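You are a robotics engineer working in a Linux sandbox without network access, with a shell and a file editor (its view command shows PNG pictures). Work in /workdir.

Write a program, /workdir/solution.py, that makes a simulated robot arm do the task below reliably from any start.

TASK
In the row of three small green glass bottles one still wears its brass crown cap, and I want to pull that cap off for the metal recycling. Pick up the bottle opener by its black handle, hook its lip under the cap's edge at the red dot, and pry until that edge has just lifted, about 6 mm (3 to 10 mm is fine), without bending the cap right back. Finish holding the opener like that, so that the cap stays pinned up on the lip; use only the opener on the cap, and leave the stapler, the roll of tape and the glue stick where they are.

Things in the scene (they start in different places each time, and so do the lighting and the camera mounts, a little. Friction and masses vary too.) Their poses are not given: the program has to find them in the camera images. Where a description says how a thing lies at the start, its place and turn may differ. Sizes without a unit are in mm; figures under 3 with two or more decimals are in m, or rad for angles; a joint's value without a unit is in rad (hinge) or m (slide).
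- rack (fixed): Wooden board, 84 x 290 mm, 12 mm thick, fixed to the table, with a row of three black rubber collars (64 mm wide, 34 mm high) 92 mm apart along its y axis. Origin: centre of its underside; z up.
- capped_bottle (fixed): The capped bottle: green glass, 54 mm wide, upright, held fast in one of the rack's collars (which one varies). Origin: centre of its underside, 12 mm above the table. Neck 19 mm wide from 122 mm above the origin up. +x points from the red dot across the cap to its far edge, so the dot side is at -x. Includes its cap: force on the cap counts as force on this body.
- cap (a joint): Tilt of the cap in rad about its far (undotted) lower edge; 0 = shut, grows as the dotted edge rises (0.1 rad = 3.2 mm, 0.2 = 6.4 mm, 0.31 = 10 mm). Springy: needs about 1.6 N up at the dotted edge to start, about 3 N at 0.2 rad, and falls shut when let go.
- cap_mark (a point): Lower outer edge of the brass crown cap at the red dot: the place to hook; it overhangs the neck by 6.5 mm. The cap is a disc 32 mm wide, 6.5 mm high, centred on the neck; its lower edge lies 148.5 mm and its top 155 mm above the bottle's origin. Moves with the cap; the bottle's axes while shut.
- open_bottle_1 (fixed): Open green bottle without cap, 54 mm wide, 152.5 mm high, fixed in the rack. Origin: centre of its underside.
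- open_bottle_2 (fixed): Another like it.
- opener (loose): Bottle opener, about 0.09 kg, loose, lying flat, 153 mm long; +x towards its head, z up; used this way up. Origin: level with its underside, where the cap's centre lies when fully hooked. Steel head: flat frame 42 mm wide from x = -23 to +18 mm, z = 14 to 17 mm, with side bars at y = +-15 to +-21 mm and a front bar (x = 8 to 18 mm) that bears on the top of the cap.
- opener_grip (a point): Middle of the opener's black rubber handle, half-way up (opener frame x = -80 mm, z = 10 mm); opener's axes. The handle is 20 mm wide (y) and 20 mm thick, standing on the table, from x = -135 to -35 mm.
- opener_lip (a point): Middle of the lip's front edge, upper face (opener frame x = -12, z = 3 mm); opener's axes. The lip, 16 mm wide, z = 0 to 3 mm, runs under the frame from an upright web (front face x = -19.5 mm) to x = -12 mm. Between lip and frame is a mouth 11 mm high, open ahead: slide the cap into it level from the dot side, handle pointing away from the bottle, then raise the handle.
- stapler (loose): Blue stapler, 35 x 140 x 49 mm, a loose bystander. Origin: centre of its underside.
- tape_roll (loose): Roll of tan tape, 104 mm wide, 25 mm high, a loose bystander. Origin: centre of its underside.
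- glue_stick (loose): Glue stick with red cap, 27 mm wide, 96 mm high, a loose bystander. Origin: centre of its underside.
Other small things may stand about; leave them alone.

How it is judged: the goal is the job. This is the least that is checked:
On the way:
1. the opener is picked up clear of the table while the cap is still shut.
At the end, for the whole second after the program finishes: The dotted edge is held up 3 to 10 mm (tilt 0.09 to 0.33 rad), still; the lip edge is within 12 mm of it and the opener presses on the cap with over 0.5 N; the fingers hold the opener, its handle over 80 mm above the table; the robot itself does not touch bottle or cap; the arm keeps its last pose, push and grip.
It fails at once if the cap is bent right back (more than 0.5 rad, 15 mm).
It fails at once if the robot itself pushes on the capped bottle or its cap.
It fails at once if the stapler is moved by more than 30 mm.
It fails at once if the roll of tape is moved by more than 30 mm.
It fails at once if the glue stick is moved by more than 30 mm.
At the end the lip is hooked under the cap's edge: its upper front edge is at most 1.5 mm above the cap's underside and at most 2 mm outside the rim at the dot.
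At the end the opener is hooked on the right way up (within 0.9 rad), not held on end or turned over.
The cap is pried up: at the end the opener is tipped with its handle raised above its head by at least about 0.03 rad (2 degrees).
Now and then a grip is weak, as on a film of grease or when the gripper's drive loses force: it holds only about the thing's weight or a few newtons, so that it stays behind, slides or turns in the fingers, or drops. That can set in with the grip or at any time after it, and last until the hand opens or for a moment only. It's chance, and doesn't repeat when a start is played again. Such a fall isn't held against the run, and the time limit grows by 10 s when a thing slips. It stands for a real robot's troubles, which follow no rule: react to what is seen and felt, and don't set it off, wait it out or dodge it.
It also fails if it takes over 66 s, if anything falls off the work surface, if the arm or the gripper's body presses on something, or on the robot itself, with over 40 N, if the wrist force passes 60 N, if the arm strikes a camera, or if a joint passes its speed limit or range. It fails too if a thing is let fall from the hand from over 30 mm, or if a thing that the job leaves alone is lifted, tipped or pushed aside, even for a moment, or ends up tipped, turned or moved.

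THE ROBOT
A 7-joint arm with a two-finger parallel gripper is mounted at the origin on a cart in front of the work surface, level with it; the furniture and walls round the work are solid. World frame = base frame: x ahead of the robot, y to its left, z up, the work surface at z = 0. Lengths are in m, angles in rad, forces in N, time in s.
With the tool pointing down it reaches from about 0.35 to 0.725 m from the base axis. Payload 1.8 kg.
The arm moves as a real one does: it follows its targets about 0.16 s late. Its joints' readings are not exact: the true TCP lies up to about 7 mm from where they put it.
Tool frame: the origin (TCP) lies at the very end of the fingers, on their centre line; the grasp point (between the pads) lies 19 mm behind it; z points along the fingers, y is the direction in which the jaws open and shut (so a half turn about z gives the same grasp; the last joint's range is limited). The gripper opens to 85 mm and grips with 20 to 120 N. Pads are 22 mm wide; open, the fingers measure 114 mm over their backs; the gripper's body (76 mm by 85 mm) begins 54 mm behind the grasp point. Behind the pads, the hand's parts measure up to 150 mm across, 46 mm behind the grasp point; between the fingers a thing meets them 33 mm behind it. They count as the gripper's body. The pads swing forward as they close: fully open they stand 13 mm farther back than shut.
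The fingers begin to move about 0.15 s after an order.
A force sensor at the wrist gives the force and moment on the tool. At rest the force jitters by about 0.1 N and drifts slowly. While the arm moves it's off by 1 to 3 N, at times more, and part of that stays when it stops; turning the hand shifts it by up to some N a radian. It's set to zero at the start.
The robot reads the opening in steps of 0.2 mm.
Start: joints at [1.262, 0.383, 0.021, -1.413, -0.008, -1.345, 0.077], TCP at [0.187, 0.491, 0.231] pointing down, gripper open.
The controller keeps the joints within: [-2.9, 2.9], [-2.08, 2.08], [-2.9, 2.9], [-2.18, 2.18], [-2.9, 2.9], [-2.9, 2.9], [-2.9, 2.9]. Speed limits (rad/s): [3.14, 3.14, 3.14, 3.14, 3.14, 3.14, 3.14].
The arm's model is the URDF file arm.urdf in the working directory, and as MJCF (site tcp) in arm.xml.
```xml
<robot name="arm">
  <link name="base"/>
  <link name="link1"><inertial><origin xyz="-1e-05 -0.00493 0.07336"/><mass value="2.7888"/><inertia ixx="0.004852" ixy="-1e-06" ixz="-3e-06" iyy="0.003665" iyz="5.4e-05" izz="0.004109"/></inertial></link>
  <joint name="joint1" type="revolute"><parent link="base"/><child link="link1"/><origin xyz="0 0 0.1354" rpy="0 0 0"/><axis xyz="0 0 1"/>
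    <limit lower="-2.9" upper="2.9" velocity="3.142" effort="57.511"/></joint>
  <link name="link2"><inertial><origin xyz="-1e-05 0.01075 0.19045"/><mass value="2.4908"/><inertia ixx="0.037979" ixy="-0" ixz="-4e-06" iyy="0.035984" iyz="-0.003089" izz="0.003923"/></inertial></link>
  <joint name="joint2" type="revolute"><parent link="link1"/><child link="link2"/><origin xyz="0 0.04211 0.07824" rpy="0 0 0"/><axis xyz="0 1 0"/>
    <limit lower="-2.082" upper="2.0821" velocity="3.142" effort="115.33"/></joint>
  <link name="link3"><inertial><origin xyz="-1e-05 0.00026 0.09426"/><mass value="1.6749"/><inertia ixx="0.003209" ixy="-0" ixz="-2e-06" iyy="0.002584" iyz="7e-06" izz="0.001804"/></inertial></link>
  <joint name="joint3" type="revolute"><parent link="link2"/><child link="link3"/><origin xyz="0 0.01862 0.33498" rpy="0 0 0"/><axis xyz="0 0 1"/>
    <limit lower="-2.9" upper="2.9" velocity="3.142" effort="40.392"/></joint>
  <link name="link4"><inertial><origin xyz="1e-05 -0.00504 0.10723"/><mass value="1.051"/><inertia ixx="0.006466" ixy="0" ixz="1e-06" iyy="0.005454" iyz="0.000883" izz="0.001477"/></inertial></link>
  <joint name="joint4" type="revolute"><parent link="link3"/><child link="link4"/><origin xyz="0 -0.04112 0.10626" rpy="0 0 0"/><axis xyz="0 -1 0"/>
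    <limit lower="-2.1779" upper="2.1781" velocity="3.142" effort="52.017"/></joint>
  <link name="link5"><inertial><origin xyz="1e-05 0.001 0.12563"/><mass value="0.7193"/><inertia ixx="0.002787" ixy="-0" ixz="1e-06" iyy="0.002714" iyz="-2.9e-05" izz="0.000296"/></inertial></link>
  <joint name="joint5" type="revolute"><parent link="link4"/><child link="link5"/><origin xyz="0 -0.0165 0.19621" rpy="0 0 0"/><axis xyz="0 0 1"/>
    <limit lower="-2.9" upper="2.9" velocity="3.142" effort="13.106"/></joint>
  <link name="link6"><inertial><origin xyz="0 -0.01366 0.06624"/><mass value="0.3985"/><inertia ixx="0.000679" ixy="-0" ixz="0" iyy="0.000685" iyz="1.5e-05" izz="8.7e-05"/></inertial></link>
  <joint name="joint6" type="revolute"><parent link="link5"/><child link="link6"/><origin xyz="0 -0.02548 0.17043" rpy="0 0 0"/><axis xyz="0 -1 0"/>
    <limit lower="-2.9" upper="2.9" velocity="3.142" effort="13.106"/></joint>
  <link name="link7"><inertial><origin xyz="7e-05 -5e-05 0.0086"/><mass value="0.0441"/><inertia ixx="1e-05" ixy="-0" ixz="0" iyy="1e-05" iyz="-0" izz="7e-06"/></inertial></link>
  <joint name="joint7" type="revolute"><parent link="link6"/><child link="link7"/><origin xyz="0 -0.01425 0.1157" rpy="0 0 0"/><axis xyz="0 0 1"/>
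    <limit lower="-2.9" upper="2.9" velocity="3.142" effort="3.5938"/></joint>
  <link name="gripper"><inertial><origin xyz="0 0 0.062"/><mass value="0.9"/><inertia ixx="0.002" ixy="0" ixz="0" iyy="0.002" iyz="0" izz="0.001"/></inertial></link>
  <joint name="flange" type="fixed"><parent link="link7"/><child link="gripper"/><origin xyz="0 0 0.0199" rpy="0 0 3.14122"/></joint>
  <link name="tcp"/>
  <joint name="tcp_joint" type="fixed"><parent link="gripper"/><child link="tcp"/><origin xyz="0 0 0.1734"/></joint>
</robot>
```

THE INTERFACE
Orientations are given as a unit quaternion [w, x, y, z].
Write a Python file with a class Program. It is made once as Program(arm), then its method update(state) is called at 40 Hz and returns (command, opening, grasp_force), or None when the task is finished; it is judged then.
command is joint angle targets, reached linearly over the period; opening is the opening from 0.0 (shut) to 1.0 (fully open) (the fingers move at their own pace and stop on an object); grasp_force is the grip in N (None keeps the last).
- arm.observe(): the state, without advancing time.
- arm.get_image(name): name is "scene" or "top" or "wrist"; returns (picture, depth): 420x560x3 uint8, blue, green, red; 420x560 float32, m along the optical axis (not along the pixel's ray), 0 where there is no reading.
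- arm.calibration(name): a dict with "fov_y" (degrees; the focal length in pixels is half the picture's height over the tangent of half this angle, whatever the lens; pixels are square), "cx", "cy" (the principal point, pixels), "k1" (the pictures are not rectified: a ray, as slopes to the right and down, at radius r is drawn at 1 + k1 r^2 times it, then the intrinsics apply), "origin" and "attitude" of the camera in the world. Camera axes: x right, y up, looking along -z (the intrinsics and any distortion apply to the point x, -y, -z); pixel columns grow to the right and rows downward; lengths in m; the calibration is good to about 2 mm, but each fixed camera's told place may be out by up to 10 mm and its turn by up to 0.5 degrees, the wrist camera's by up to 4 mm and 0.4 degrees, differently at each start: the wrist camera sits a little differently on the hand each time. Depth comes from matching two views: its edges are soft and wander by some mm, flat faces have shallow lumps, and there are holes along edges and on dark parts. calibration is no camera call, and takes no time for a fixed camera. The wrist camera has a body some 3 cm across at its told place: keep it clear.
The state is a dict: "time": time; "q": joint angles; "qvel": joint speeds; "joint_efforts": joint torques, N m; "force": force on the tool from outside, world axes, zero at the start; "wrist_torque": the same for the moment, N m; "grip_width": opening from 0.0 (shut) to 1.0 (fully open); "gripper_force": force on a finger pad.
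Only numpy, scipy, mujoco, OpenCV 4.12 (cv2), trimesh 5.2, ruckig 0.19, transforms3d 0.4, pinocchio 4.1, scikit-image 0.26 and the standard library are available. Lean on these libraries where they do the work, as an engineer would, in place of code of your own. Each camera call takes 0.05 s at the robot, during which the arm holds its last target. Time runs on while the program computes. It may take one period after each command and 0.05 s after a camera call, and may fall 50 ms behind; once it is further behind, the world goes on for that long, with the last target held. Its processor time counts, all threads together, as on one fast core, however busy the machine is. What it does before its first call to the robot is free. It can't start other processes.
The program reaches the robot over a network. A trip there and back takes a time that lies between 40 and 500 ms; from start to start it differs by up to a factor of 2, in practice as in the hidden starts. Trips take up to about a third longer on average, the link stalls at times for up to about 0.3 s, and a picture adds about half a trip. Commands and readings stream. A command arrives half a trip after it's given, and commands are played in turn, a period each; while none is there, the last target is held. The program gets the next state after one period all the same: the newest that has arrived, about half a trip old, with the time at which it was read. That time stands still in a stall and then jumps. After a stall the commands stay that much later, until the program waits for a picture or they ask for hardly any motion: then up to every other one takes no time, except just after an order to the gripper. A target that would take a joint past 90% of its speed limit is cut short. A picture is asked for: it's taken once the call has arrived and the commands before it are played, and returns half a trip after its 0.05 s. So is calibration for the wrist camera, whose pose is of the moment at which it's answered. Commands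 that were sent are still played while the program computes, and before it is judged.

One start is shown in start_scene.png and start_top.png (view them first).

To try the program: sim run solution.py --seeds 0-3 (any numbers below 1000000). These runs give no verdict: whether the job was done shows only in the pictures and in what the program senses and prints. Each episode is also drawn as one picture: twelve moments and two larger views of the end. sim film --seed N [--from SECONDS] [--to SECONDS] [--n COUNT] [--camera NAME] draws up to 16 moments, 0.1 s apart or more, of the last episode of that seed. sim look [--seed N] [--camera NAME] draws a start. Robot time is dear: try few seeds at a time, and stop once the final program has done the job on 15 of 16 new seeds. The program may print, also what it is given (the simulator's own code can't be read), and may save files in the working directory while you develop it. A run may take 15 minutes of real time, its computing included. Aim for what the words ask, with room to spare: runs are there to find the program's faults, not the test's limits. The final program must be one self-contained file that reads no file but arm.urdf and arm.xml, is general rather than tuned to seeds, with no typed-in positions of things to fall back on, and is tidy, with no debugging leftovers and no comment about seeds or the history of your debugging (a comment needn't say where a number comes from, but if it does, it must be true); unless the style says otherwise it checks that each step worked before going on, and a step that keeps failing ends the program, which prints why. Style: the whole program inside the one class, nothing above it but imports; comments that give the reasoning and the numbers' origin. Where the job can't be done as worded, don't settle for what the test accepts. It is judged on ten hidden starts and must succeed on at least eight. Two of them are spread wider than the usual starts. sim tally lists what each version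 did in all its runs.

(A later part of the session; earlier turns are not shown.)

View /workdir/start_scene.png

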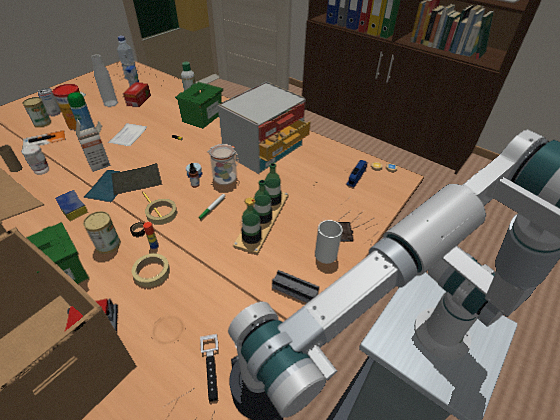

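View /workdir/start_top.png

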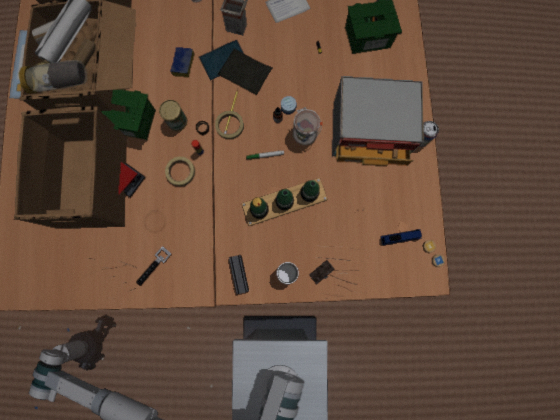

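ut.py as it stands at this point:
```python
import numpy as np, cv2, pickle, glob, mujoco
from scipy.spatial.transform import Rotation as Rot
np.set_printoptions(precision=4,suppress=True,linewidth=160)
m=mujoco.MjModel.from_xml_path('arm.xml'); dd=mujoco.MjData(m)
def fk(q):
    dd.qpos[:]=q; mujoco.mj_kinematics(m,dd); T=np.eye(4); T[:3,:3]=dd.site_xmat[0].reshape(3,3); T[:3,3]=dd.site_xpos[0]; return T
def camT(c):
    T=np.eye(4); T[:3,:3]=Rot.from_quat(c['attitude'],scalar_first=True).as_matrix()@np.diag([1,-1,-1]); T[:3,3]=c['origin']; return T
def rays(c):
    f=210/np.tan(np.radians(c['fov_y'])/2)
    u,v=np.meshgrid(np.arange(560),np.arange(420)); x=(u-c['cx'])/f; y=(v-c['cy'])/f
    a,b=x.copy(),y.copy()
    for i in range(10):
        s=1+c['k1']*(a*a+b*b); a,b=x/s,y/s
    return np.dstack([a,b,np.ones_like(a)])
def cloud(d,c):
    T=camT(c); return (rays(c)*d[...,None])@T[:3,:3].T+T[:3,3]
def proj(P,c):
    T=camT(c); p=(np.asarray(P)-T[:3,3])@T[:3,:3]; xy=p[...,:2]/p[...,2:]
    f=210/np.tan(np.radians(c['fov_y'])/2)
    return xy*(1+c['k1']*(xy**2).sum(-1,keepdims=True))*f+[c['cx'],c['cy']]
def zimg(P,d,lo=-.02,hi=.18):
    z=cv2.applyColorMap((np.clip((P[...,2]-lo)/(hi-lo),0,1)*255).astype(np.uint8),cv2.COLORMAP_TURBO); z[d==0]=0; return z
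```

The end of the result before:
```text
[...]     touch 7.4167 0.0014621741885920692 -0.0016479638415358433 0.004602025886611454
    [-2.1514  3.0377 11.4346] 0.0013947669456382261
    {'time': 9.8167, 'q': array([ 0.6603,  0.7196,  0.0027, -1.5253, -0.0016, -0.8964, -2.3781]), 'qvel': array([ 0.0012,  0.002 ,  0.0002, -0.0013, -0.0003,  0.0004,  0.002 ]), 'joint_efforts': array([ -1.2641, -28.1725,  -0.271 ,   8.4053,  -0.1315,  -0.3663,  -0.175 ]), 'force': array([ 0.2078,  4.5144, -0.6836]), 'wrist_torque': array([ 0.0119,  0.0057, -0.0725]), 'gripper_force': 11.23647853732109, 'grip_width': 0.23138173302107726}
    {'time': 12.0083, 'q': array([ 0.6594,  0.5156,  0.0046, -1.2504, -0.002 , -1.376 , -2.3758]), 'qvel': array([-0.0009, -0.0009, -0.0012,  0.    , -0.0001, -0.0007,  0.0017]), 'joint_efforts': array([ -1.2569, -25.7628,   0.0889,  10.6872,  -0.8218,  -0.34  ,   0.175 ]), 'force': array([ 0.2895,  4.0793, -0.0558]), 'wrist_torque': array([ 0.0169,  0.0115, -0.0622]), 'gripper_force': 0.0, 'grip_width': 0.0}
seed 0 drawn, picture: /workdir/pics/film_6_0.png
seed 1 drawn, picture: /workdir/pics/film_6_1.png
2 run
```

```bash
cd /workdir; cat > v1.py <<'E'
from ut import *
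import sys
for f in sorted(glob.glob('data/ex_*')):
    log,sn=pickle.load(open(f,'rb'))
    if log[-1][0]['grip_width']>.1: 
        w=[s for s in sn if s['tag'] in('hover','low','grasp','above','back','pre')]
        ims=[s['im'] for s in w]
        cv2.imwrite('m.png',np.vstack([np.hstack(ims[:3]),np.hstack(ims[3:])]+[np.hstack([zimg(cloud(s['d'],s['c']),s['d'],*r) for s in ww]) for ww,r in ((w[:3],(0,.04)),(w[3:],(.14,.24)))]))
        print(f)
E
python v1.py
```

View /workdir/m.png

View /workdir/pics/film_6_1.png

```text
data/ex_1799216902.98.pkl
```

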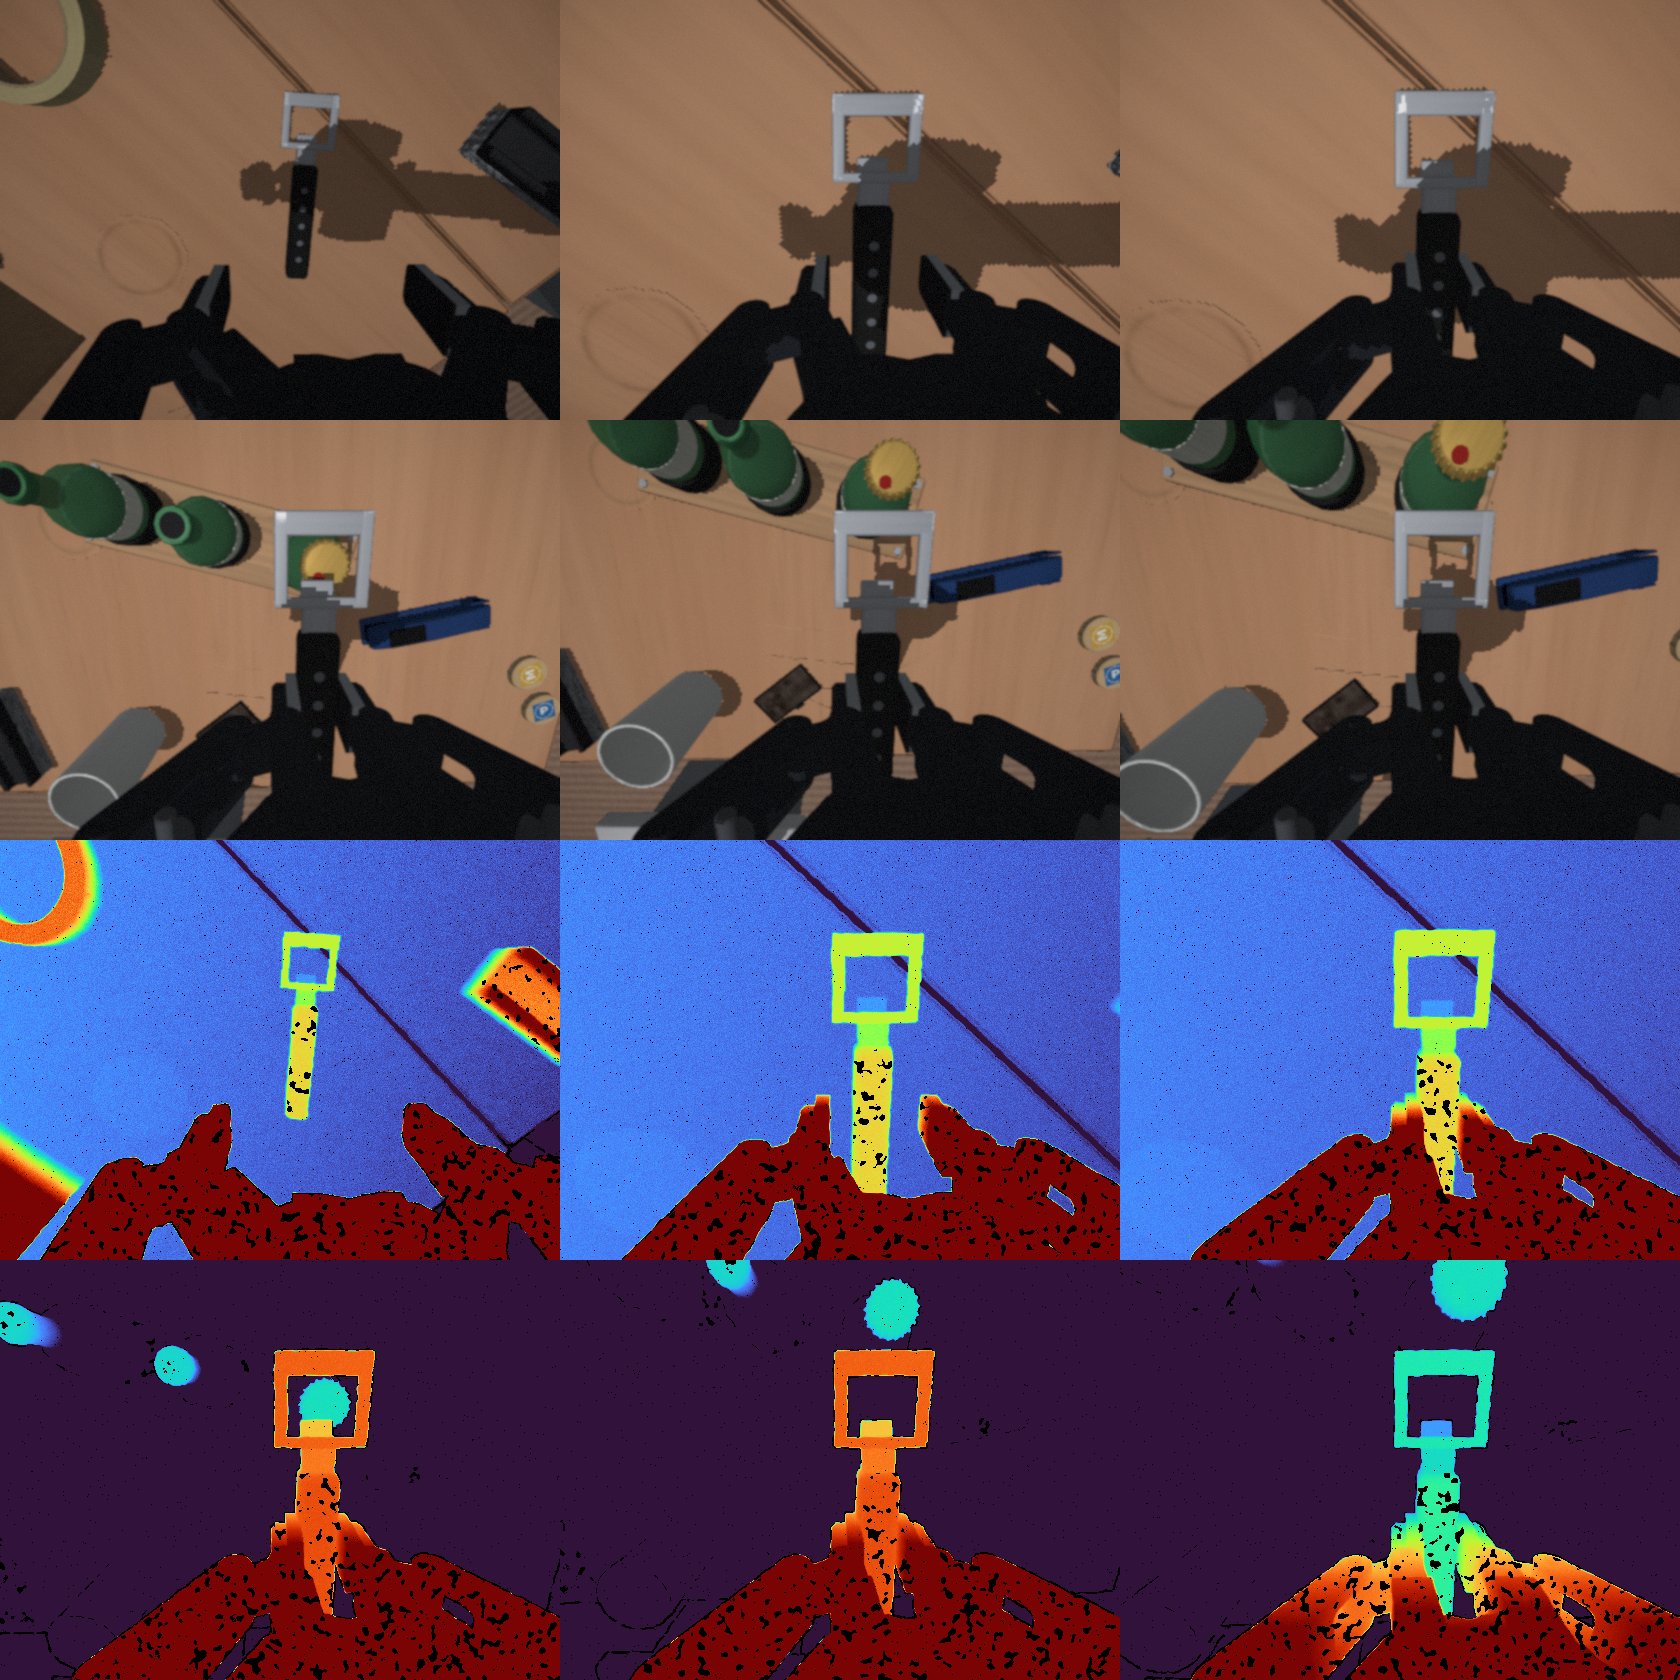

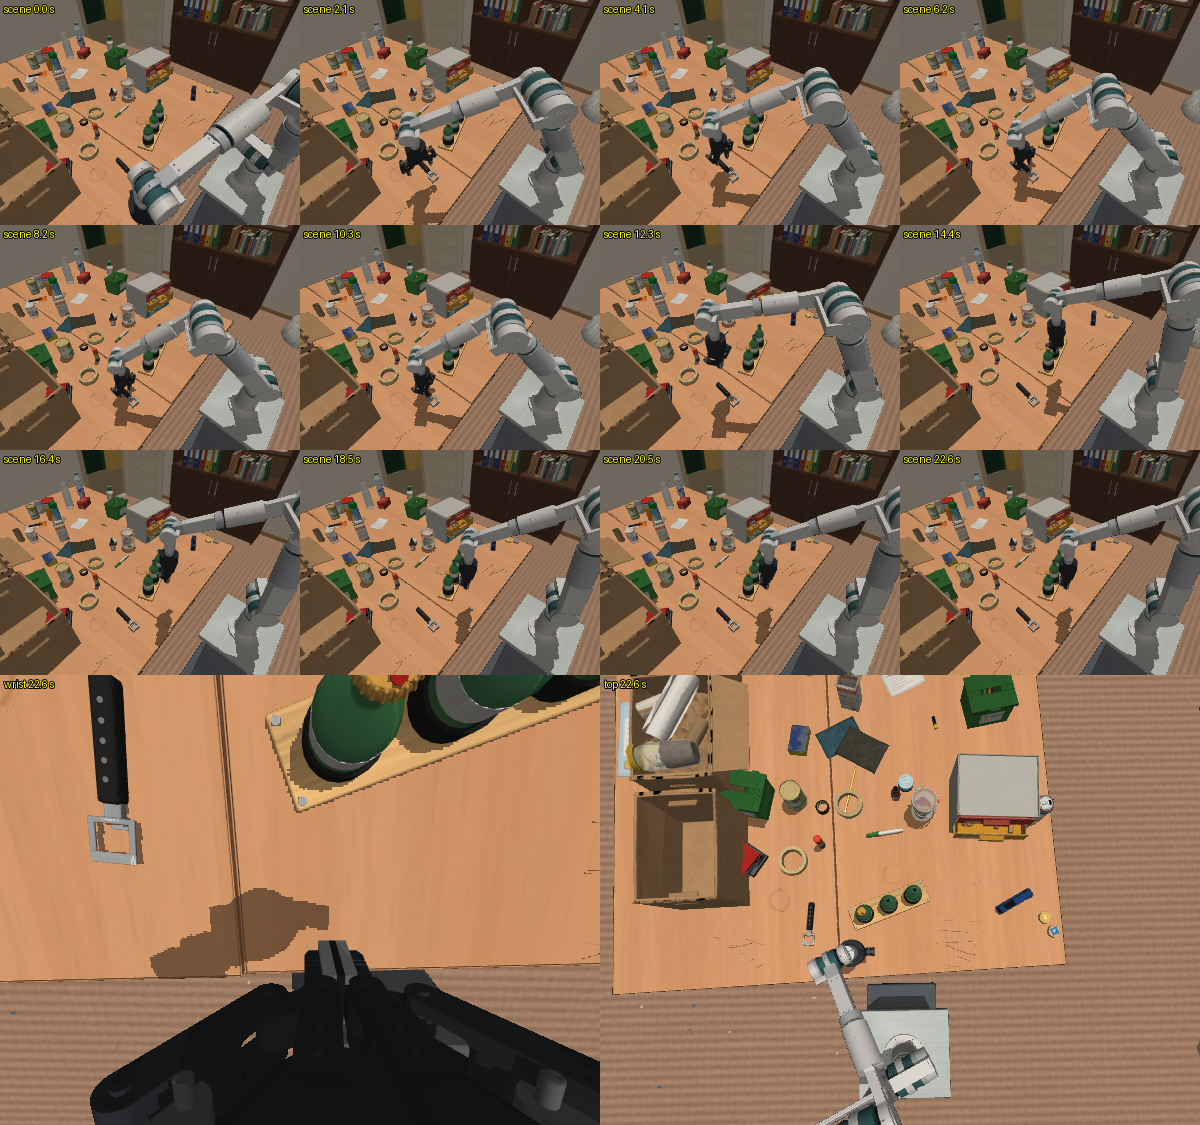

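```bash
cd /workdir; cat > v2.py <<'E'
from ut import *
import matplotlib; matplotlib.use('Agg'); import matplotlib.pyplot as plt
fig,ax=plt.subplots(5,2,figsize=(18,14))
for j,f in enumerate(sorted(glob.glob('data/ex_*'))):
    log,sn=pickle.load(open(f,'rb'))
    t=np.array([l[0]['time'] for l in log]); P=np.array([fk(l[0]['q'])[:3,3] for l in log]); C=np.array([fk(l[1])[:3,3] for l in log])
    ax[0,j].plot(t,(P-C)*1e3); ax[0,j].set_ylim(-3,3); ax[0,j].grid()
    ax[1,j].plot(t,[l[0]['force'] for l in log]); ax[1,j].grid()
    ax[2,j].plot(t,[l[0]['wrist_torque'] for l in log]); ax[2,j].grid()
    ax[3,j].plot(t,[(l[0]['gripper_force'],l[0]['grip_width']*85,l[2]*85) for l in log])
    ax[4,j].plot(t[-130:],P[-130:,2]*1e3,t[-130:],C[-130:,2]*1e3)
plt.tight_layout(); plt.savefig('m.png',dpi=90)
E
python v2.py; cat > v3.py <<'E'
from ut import *
log,sn=pickle.load(open('data/ex_1799216902.98.pkl','rb'))
rows=[]
for s in sn:
    if s['tag'] in ('grasp','back','pre','pre2','above'):
        P=cloud(s['d'],s['c']); T=fk(s['st']['q']); L=(P-T[:3,3])@T[:3,:3]
        print(s['tag'],T[:3,3],'front',np.median(L[96:110,285:360].reshape(-1,3),0),L[96:110,285:360,2].std(),'lip',np.median(L[164:174,306:328].reshape(-1,3),0),'rear',np.median(L[179:184,285:360].reshape(-1,3),0),'neck',np.median(L[192:208,306:328].reshape(-1,3),0),'handle',np.median(L[220:250,306:328].reshape(-1,3),0))
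        hsv=cv2.cvtColor(s['im'],cv2.COLOR_BGR2HSV)
        mk=(hsv[...,0]>15)&(hsv[...,0]<30)&(hsv[...,1]>100)&(P[...,2]>.16)&(s['d']>0)
        if mk.sum()>50: print('  cap',np.median(P[mk],0),P[mk].std(0))
        if s['tag'] in('back','above'):
            sl=np.s_[10:230,250:400]
            rows+= [cv2.resize(x[sl],None,fx=4,fy=4,interpolation=cv2.INTER_NEAREST) for x in (s['im'],zimg(P,s['d'],.16,.178) if s['tag']=='back' else zimg(P,s['d'],.2,.23))]
cv2.imwrite('m2.png',np.hstack(rows[1:]))
E
python v3.py
```

```text
grasp [0.4899 0.2957 0.0077] front [ 0.0795  0.0003 -0.0143] 0.008843761680342543 lip [ 0.0505  0.0011 -0.0002] rear [ 0.0468  0.0019 -0.0142] neck [ 0.0377  0.0001 -0.0112] handle [ 0.0236 -0.0007 -0.0172]
above [ 0.5409 -0.2278  0.205 ] front [ 0.0795  0.0004 -0.0143] 0.007927314413953265 lip [ 0.0505  0.0009 -0.0001] rear [ 0.0468  0.0018 -0.0142] neck [ 0.0376  0.0001 -0.0112] handle [ 0.0233 -0.0011 -0.0172]
  cap [ 0.6028 -0.2379  0.172 ] [0.0138 0.01   0.0175]
back [ 0.4891 -0.2273  0.2049] front [ 0.0795  0.0004 -0.0143] 0.004006651335730547 lip [ 0.0506  0.001  -0.0003] rear [ 0.0468  0.0017 -0.0143] neck [ 0.0377  0.0001 -0.0112] handle [ 0.0233 -0.0002 -0.0171]
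  cap [ 0.6001 -0.2387  0.172 ] [0.0244 0.0093 0.0182]
pre [ 0.4887 -0.2283  0.1601] front [ 0.0795  0.0004 -0.0144] 0.005622990965734982 lip [ 0.0507  0.0009 -0.0002] rear [ 0.0468  0.0015 -0.0142] neck [ 0.0377  0.0001 -0.0112] handle [ 0.0246 -0.0014 -0.0173]
  cap [ 0.5978 -0.239   0.1718] [0.0173 0.0083 0.0072]
pre2 [ 0.4887 -0.2283  0.16  ] front [ 0.0795  0.0004 -0.0144] 0.004009271346421929 lip [ 0.0507  0.0011 -0.0003] rear [ 0.0468  0.0018 -0.0143] neck [ 0.0376  0.0001 -0.0112] handle [ 0.0233 -0.0006 -0.0171]
  cap [ 0.5977 -0.2389  0.1718] [0.0184 0.0089 0.0086]
Traceback (most recent call last):
  File "/workdir/v2.py", line 2, in <module>
    import matplotlib; matplotlib.use('Agg'); import matplotlib.pyplot as plt
    ^^^^^^^^^^^^^^^^^
ModuleNotFoundError: No module named 'matplotlib'
```

```bash
cd /workdir; cat >> ut.py <<'E'
def plot(t,Y,title='',yl=None,W=900,H=260):
    Y=np.asarray(Y,float).reshape(len(t),-1); im=np.full((H,W,3),255,np.uint8)
    lo,hi=yl or (np.nanmin(Y),np.nanmax(Y)+1e-9)
    X=50+(np.asarray(t)-t[0])/(t[-1]-t[0])*(W-55)
    for v in np.linspace(lo,hi,7):
        y=int(H-15-(v-lo)/(hi-lo)*(H-30)); cv2.line(im,(50,y),(W,y),(220,)*3); cv2.putText(im,f'{v:.4g}',(0,y+4),0,.38,(0,0,0))
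    for v in np.arange(np.ceil(t[0]),t[-1]):
        x=int(50+(v-t[0])/(t[-1]-t[0])*(W-55)); cv2.line(im,(x,0),(x,H),(220,)*3); cv2.putText(im,f'{v:.0f}',(x,H-2),0,.38,(0,0,0))
    for k in range(Y.shape[1]):
        y=H-15-(np.clip(Y[:,k],lo,hi)-lo)/(hi-lo)*(H-30)
        cv2.polylines(im,[np.c_[X,y].astype(np.int32)],False,[(0,0,255),(0,160,0),(255,0,0),(0,0,0)][k%4],1,cv2.LINE_AA)
    cv2.putText(im,title,(60,12),0,.45,(0,0,0)); return im
E
cat > v2.py <<'E'
from ut import *
cols=[]
for j,f in enumerate(sorted(glob.glob('data/ex_*'))):
    log,sn=pickle.load(open(f,'rb'))
    t=np.array([l[0]['time'] for l in log]); P=np.array([fk(l[0]['q'])[:3,3] for l in log]); C=np.array([fk(l[1])[:3,3] for l in log])
    cols.append(np.vstack([plot(t,(P-C)*1e3,'err',(-3,3)),plot(t,[l[0]['force'] for l in log],'F'),plot(t,[l[0]['wrist_torque'] for l in log],'M'),plot(t,[(l[0]['gripper_force'],l[0]['grip_width']*85,l[2]*85) for l in log],'grip'),plot(t[-130:],np.c_[P[-130:,2],C[-130:,2]]*1e3)]))
cv2.imwrite('m.png',np.hstack(cols))
E
python v2.py
```

View /workdir/m.png

View /workdir/m2.png

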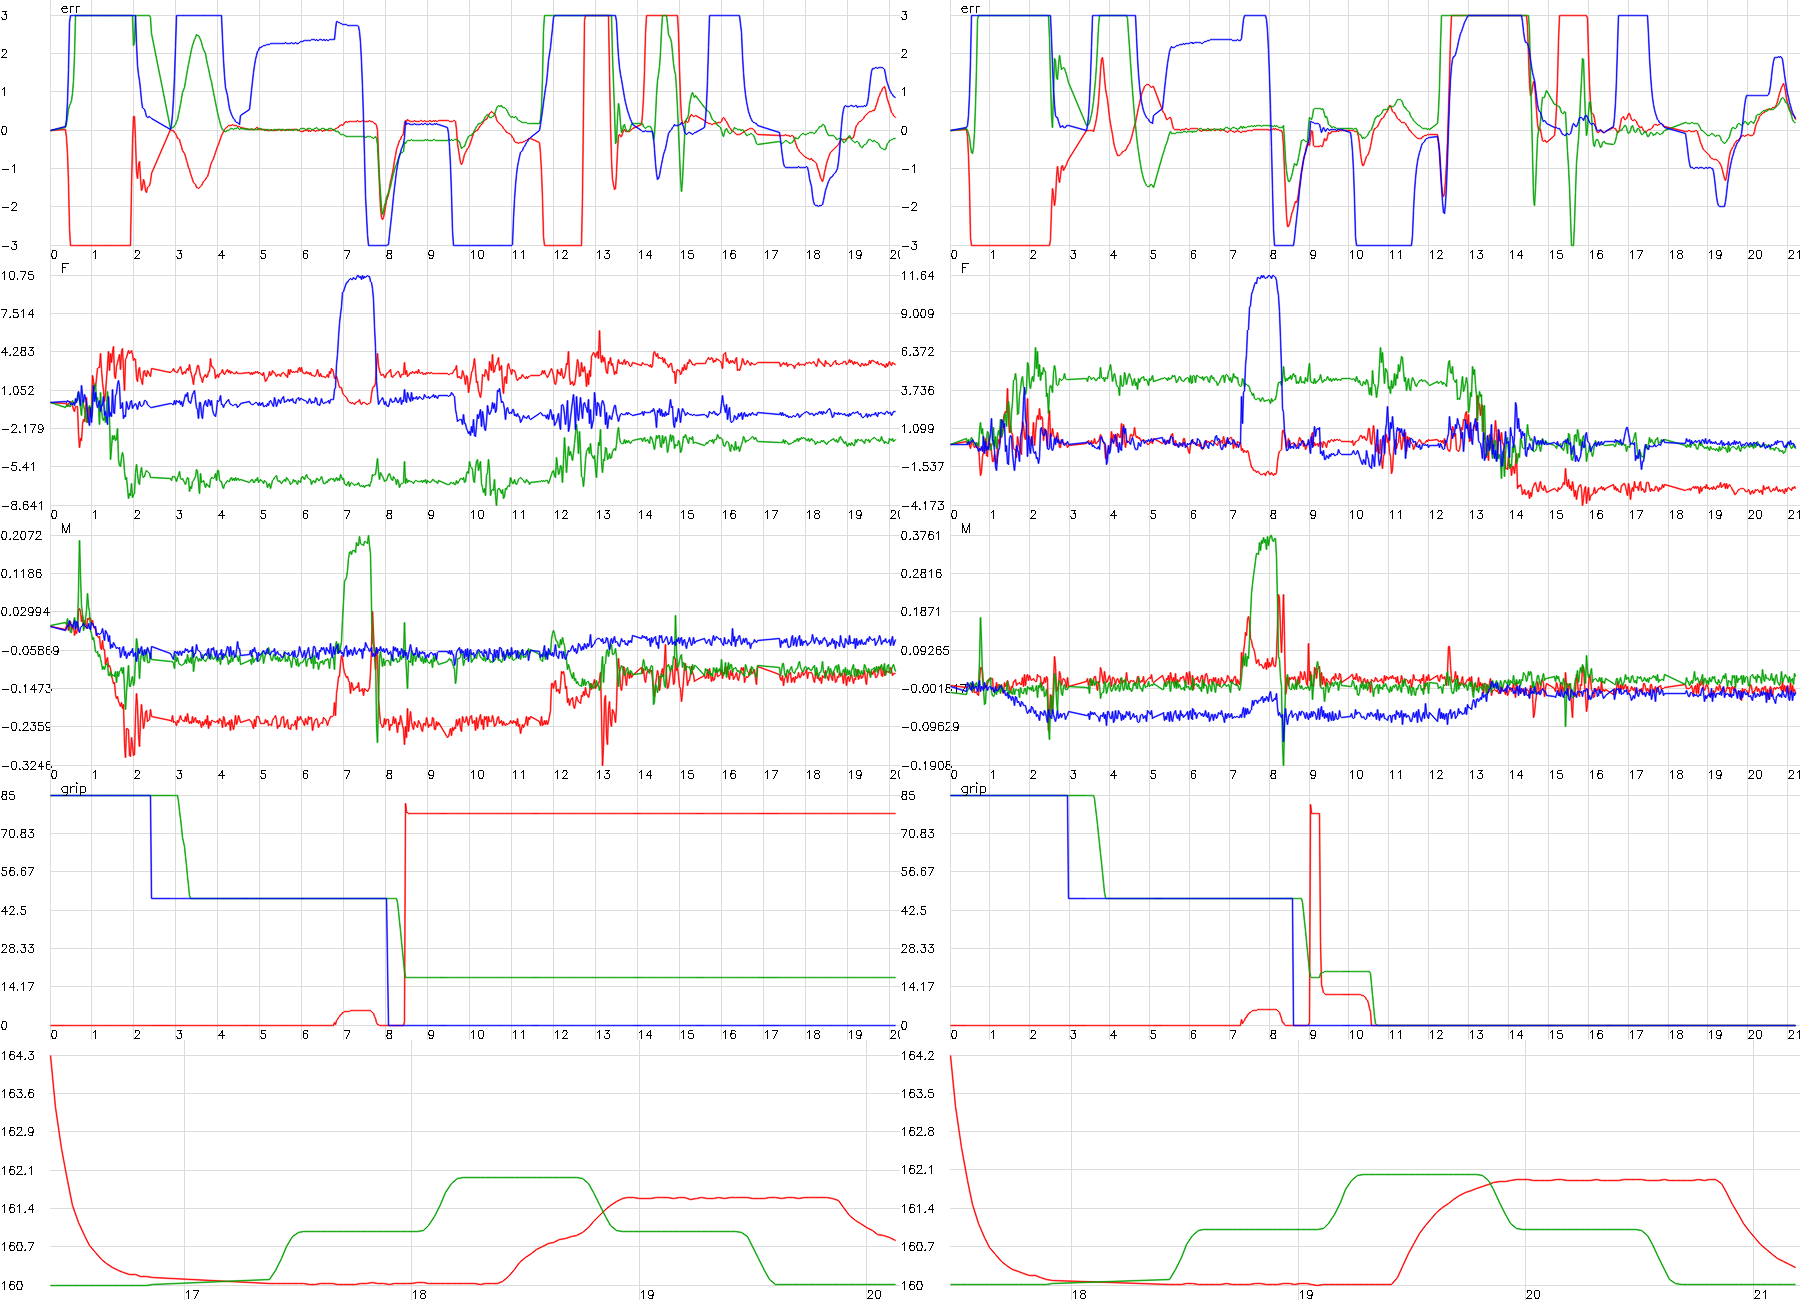

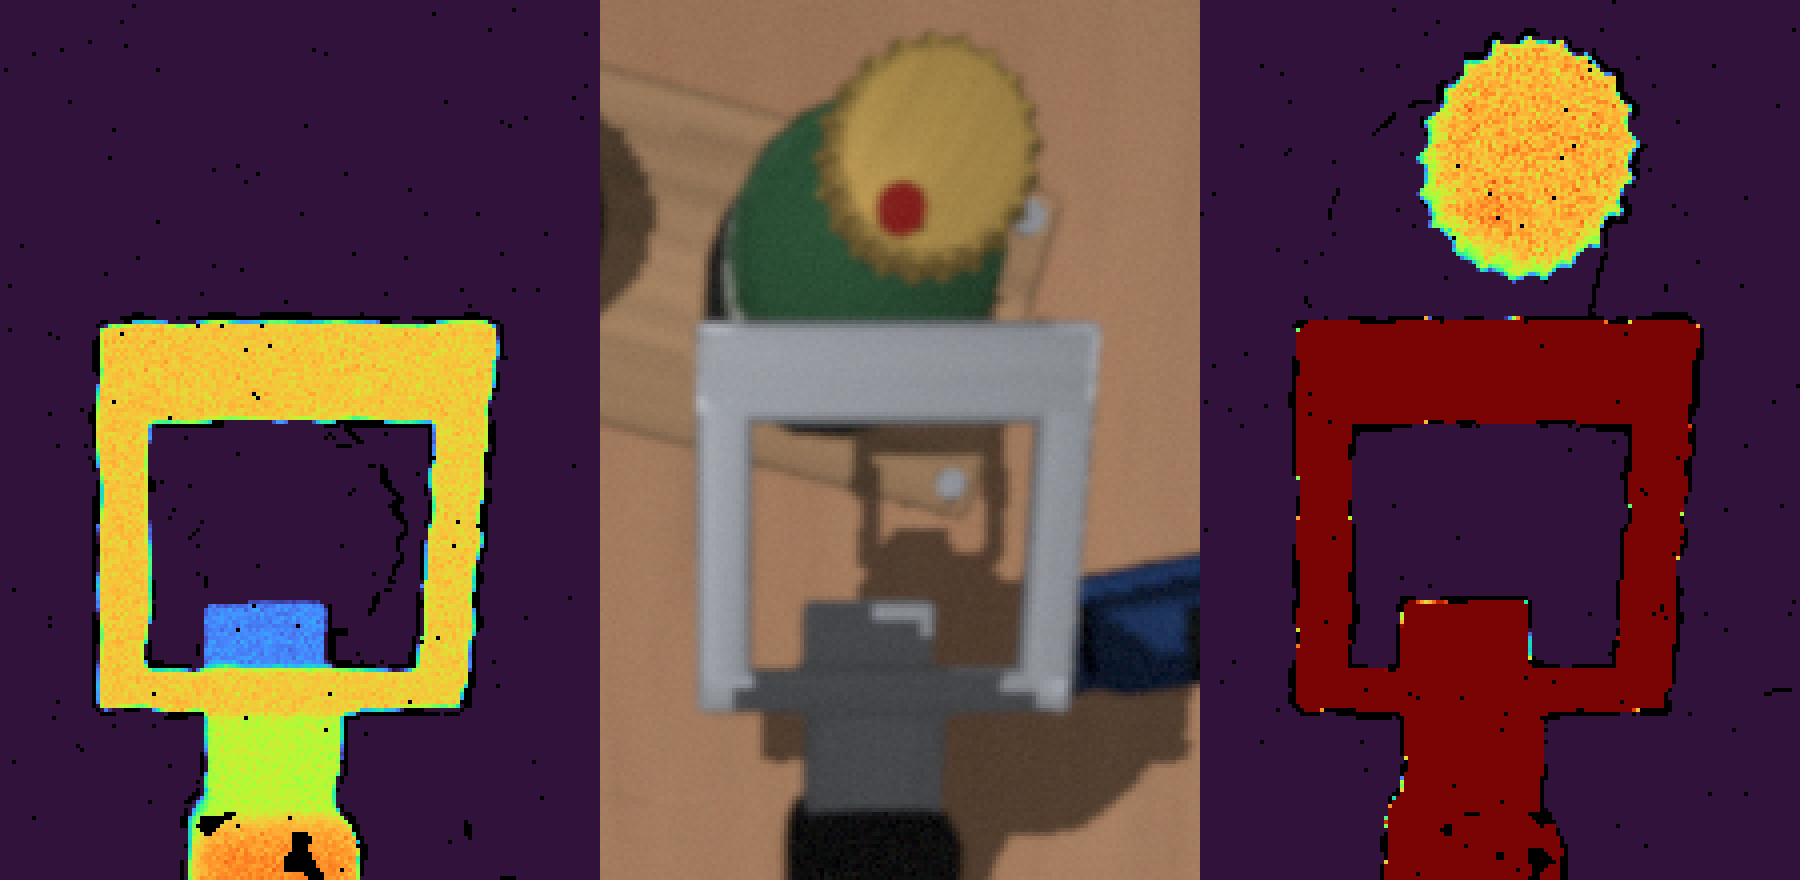

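```bash
cd /workdir; cat > v4.py <<'E'
from ut import *
from scipy.optimize import least_squares
log,sn=pickle.load(open('data/ex_1799216902.98.pkl','rb'))
S={s['tag']:s for s in sn}
s=S['back']; P=cloud(s['d'],s['c']); T=fk(s['st']['q']); L=((P-T[:3,3])@T[:3,:3])*1e3
for v in list(range(86,94))+list(range(112,118))+list(range(157,220)): print(v,np.median(L[v,308:326],0)[[0,2]].round(1),end=' | ')
print()
for v in (100,140,168,182,198,225):
    r=L[v]; k=(s['d'][v]>0)&(r[:,2]<5)&(abs(r[:,1])<30); print(v,r[k,1].min(),r[k,1].max())
im=s['im'].astype(float); red=(im[...,2]>2.2*im[...,1])&(s['d']>0)&(P[...,2]>.16)&(P[...,0]>.58)
dot=P[red].mean(0); print(red.sum(),dot,np.median(im[red],0))
for dz in (.001,.002,.004,.007):
    k=(np.linalg.norm(P[...,:2]-dot[:2],axis=-1)<.03)&(P[...,2]>dot[2]-.0003-dz)&(P[...,2]<dot[2]+.003)&(s['d']>0)
    c,r=cv2.minEnclosingCircle((P[k][:,:2]*1e3).astype(np.float32)); print(dz,c,r,P[k].mean(0),np.linalg.norm(np.array(c)-dot[:2]*1e3))
t=np.array([l[0]['time'] for l in log]); M=np.array([l[0]['wrist_torque'] for l in log]); F=np.array([l[0]['force'] for l in log])
a=(t>2.9)&(t<6.5); b=(t>10)&(t<11.6); R=fk(S['lift']['st']['q'])[:3,:3]
print((M[b].mean(0)-M[a].mean(0))@R,(F[b].mean(0)-F[a].mean(0))@R)
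lim=np.array([2.9,2.08,2.9,2.18,2.9,2.9,2.9])-.12
for p in ([.4,.3,.0],[.6,.35,0],[.33,0,0],[.6,.35,.21]):
  a=np.arctan2(p[1],p[0])
  for dy in (2.7,2.9,3.0,3.14,3.3,3.5):
    Rg=Rot.from_euler('ZYX',[a+dy,0,np.pi]).as_matrix(); res=[]
    for q7 in (-2.7,2.7):
        q0=np.array([a,.5,0,-1.4,0,-1.2,q7])
        def f(q):
            C=fk(q); return np.r_[C[:3,3]-p,.3*Rot.from_matrix(Rg@C[:3,:3].T).as_rotvec(),1e-3*q[[2,4]]]
        r=least_squares(f,q0,bounds=(-lim,lim)); res.append((r.cost,r.x,abs(r.fun[:6]).max(),r.nfev))
    print(p,dy,*min(res,key=lambda r:r[0])[1:])
E
python v4.py
```

```text
86 [97.9 74.4] | 87 [97.3 75.1] | 88 [96.3 72.2] | 89 [92.6 47.6] | 90 [85.7 -3.9] | 91 [ 84.1 -13.3] | 92 [ 83.6 -14.3] | 93 [ 83.2 -14.5] | 112 [ 75.9 -14.4] | 113 [ 75.5 -14.2] | 114 [ 75.1 -13. ] | 115 [75.4 -0.1] | 116 [ 80.  116.3] | 117 [ 81.9 180.8] | 157 [ 38.5 199.8] | 158 [ 37.4 198.9] | 159 [  68.6 -142.5] | 160 [53.6 10.6] | 161 [54.1  0.3] | 162 [53.7 -0.5] | 163 [53.3 -0.5] | 164 [52.7 -0.2] | 165 [52.3 -0.2] | 166 [51.8 -0.2] | 167 [51.3 -0.5] | 168 [50.8 -0.2] | 169 [50.3 -0.3] | 170 [49.9 -0.4] | 171 [49.4 -0.4] | 172 [48.9 -0.1] | 173 [48.4 -0.4] | 174 [47.9 -0. ] | 175 [47.4 -0.5] | 176 [47.2 -2.5] | 177 [ 48.  -10.2] | 178 [ 48.1 -13.9] | 179 [ 47.7 -14.2] | 180 [ 47.3 -14.5] | 181 [ 46.9 -14.6] | 182 [ 46.4 -14.3] | 183 [ 45.9 -14.4] | 184 [ 45.5 -14.5] | 185 [ 45.  -14.3] | 186 [ 44.5 -14.1] | 187 [ 44.  -13.9] | 188 [ 43.3 -12.7] | 189 [ 42.6 -11.4] | 190 [ 42.2 -11.4] | 191 [ 41.6 -11. ] | 192 [ 41.1 -11. ] | 193 [ 40.7 -11.1] | 194 [ 40.3 -11.2] | 195 [ 39.8 -11.2] | 196 [ 39.3 -11.3] | 197 [ 38.9 -11.3] | 198 [ 38.4 -11.3] | 199 [ 37.9 -11.1] | 200 [ 37.4 -11.1] | 201 [ 36.9 -11.3] | 202 [ 36.5 -11.4] | 203 [ 35.9 -11.1] | 204 [ 35.5 -11.4] | 205 [ 35.  -11.3] | 206 [ 34.6 -11.4] | 207 [ 34.  -11.1] | 208 [ 33.6 -11.2] | 209 [ 33. -11.] | 210 [ 32.5 -10.8] | 211 [ 32.1 -11.1] | 212 [ 31.6 -11.2] | 213 [ 31.6 -12.8] | 214 [ 31.3 -13.5] | 215 [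 31.1 -14.3] | 216 [ 30.9 -15.3] | 217 [ 30.5 -15.6] | 218 [ 30.2 -16.1] | 219 [ 29.7 -16.1] | 
100 -19.045777905979353 21.629547423746313
140 -19.07758982873833 22.704411756531535
168 -19.100479083591633 23.970160485629787
182 -19.591650684122566 22.525822099727385
198 -6.496658925436875 8.758428624255925
225 -8.371482991878922 10.811270715309039
106 [ 0.5936 -0.2351  0.1727] [ 30.  33. 130.]
0.001 (589.475830078125, -234.16455078125) 24.938129425048828 [ 0.6005 -0.2389  0.1724] 4.219441419915957
0.002 (590.1304931640625, -234.06936645507812) 25.522546768188477 [ 0.6005 -0.2389  0.1721] 3.611991416344981
0.004 (590.1304931640625, -234.06936645507812) 25.522546768188477 [ 0.6    -0.2385  0.1719] 3.611991416344981
0.007 (589.8671264648438, -236.45693969726562) 26.1688289642334 [ 0.5999 -0.2384  0.1717] 3.946651880443525
[-0.0045 -0.0037  0.0015] [0.054  0.1675 0.9953]
[0.4, 0.3, 0.0] 2.7 [ 0.7168  0.6003 -0.     -1.7932  0.     -0.7481 -2.6263] 2.399856979806714e-10 37
[0.4, 0.3, 0.0] 2.9 [ 0.6698  0.5895  0.0651 -1.808  -0.0533 -0.7458 -2.78  ] 5.11180192392943e-07 11
[0.4, 0.3, 0.0] 3.0 [ 0.5638  0.5719  0.2092 -1.8404 -0.1663 -0.7462 -2.78  ] 1.640701681995386e-06 10
[0.4, 0.3, 0.0] 3.14 [ 0.4074  0.5613  0.4188 -1.8859 -0.3196 -0.7602 -2.78  ] 3.2785860636786167e-06 11
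[0.4, 0.3, 0.0] 3.3 [ 0.9679  0.6977 -0.3724 -1.7099  0.3329 -0.7969  2.78  ] 3.0129515197189613e-06 24
[0.4, 0.3, 0.0] 3.5 [ 0.7922  0.6218 -0.1066 -1.7689  0.0905 -0.7556  2.7796] 8.403347671292946e-07 26
[0.6, 0.35, 0] 2.7 [ 0.5808  0.9628  0.     -1.0495 -0.     -1.1293 -2.6469] 3.528308312183981e-09 32
[0.6, 0.35, 0] 2.9 [ 0.518   0.9421  0.1327 -1.0811 -0.1189 -1.1254 -2.78  ] 1.5655840994513512e-06 18
[0.6, 0.35, 0] 3.0 [ 0.4185  0.9243  0.3299 -1.1281 -0.2896 -1.1326 -2.78  ] 3.7991516748899337e-06 12
[0.6, 0.35, 0] 3.14 [ 0.2713  0.9288  0.6106 -1.1921 -0.5217 -1.172  -2.78  ] 7.0528855447409945e-06 11
[0.6, 0.35, 0] 3.3 [ 0.7857  1.109  -0.5459 -0.9326  0.519  -1.2141  2.78  ] 8.314696844446118e-06 11
[0.6, 0.35, 0] 3.5 [ 0.6311  0.9856 -0.1133 -1.023   0.104  -1.138   2.78  ] 1.4218379788158772e-06 16
[0.33, 0, 0] 2.7 [ 0.8586  1.2744 -1.4483 -2.06    1.3589 -1.3286  2.4265] 0.0004174865346868728 27
[0.33, 0, 0] 2.9 [ 0.8586  1.2744 -1.4482 -2.06    1.3589 -1.3285  2.2266] 0.0004175874715586225 31
[0.33, 0, 0] 3.0 [ 0.8586  1.2743 -1.4482 -2.06    1.3589 -1.3285  2.1266] 0.0004177318866399604 26
[0.33, 0, 0] 3.14 [ 0.8586  1.2744 -1.4482 -2.06    1.3589 -1.3285  1.9866] 0.0004175944566356393 33
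[0.33, 0, 0] 3.3 [ 0.8586  1.2744 -1.4482 -2.06    1.3589 -1.3285  1.8266] 0.00041754768314766766 30
[0.33, 0, 0] 3.5 [ 0.8586  1.2742 -1.4481 -2.06    1.3588 -1.3284  1.6266] 0.00041793523756761264 29
[0.6, 0.35, 0.21] 2.7 [ 0.5808  0.8351  0.     -0.7104 -0.     -1.596  -2.6469] 2.5425180849580897e-09 34
[0.6, 0.35, 0.21] 2.9 [ 0.5013  0.803   0.2138 -0.7581 -0.1533 -1.5918 -2.78  ] 3.358304820777732e-06 15
[0.6, 0.35, 0.21] 3.0 [ 0.3711  0.7798  0.5226 -0.8279 -0.3588 -1.6031 -2.78  ] 7.627196205639535e-06 18
[0.6, 0.35, 0.21] 3.14 [ 0.1881  0.803   0.9428 -0.915  -0.6243 -1.6594 -2.78  ] 1.3357526068833956e-05 15
[0.6, 0.35, 0.21] 3.3 [ 0.7675  1.0664 -0.9403 -0.5531  0.7955 -1.7113  2.78  ] 2.4669445254249368e-05 12
[0.6, 0.35, 0.21] 3.5 [ 0.64    0.8718 -0.1862 -0.6711  0.1423 -1.607   2.78  ] 3.350621650452608e-06 16
```

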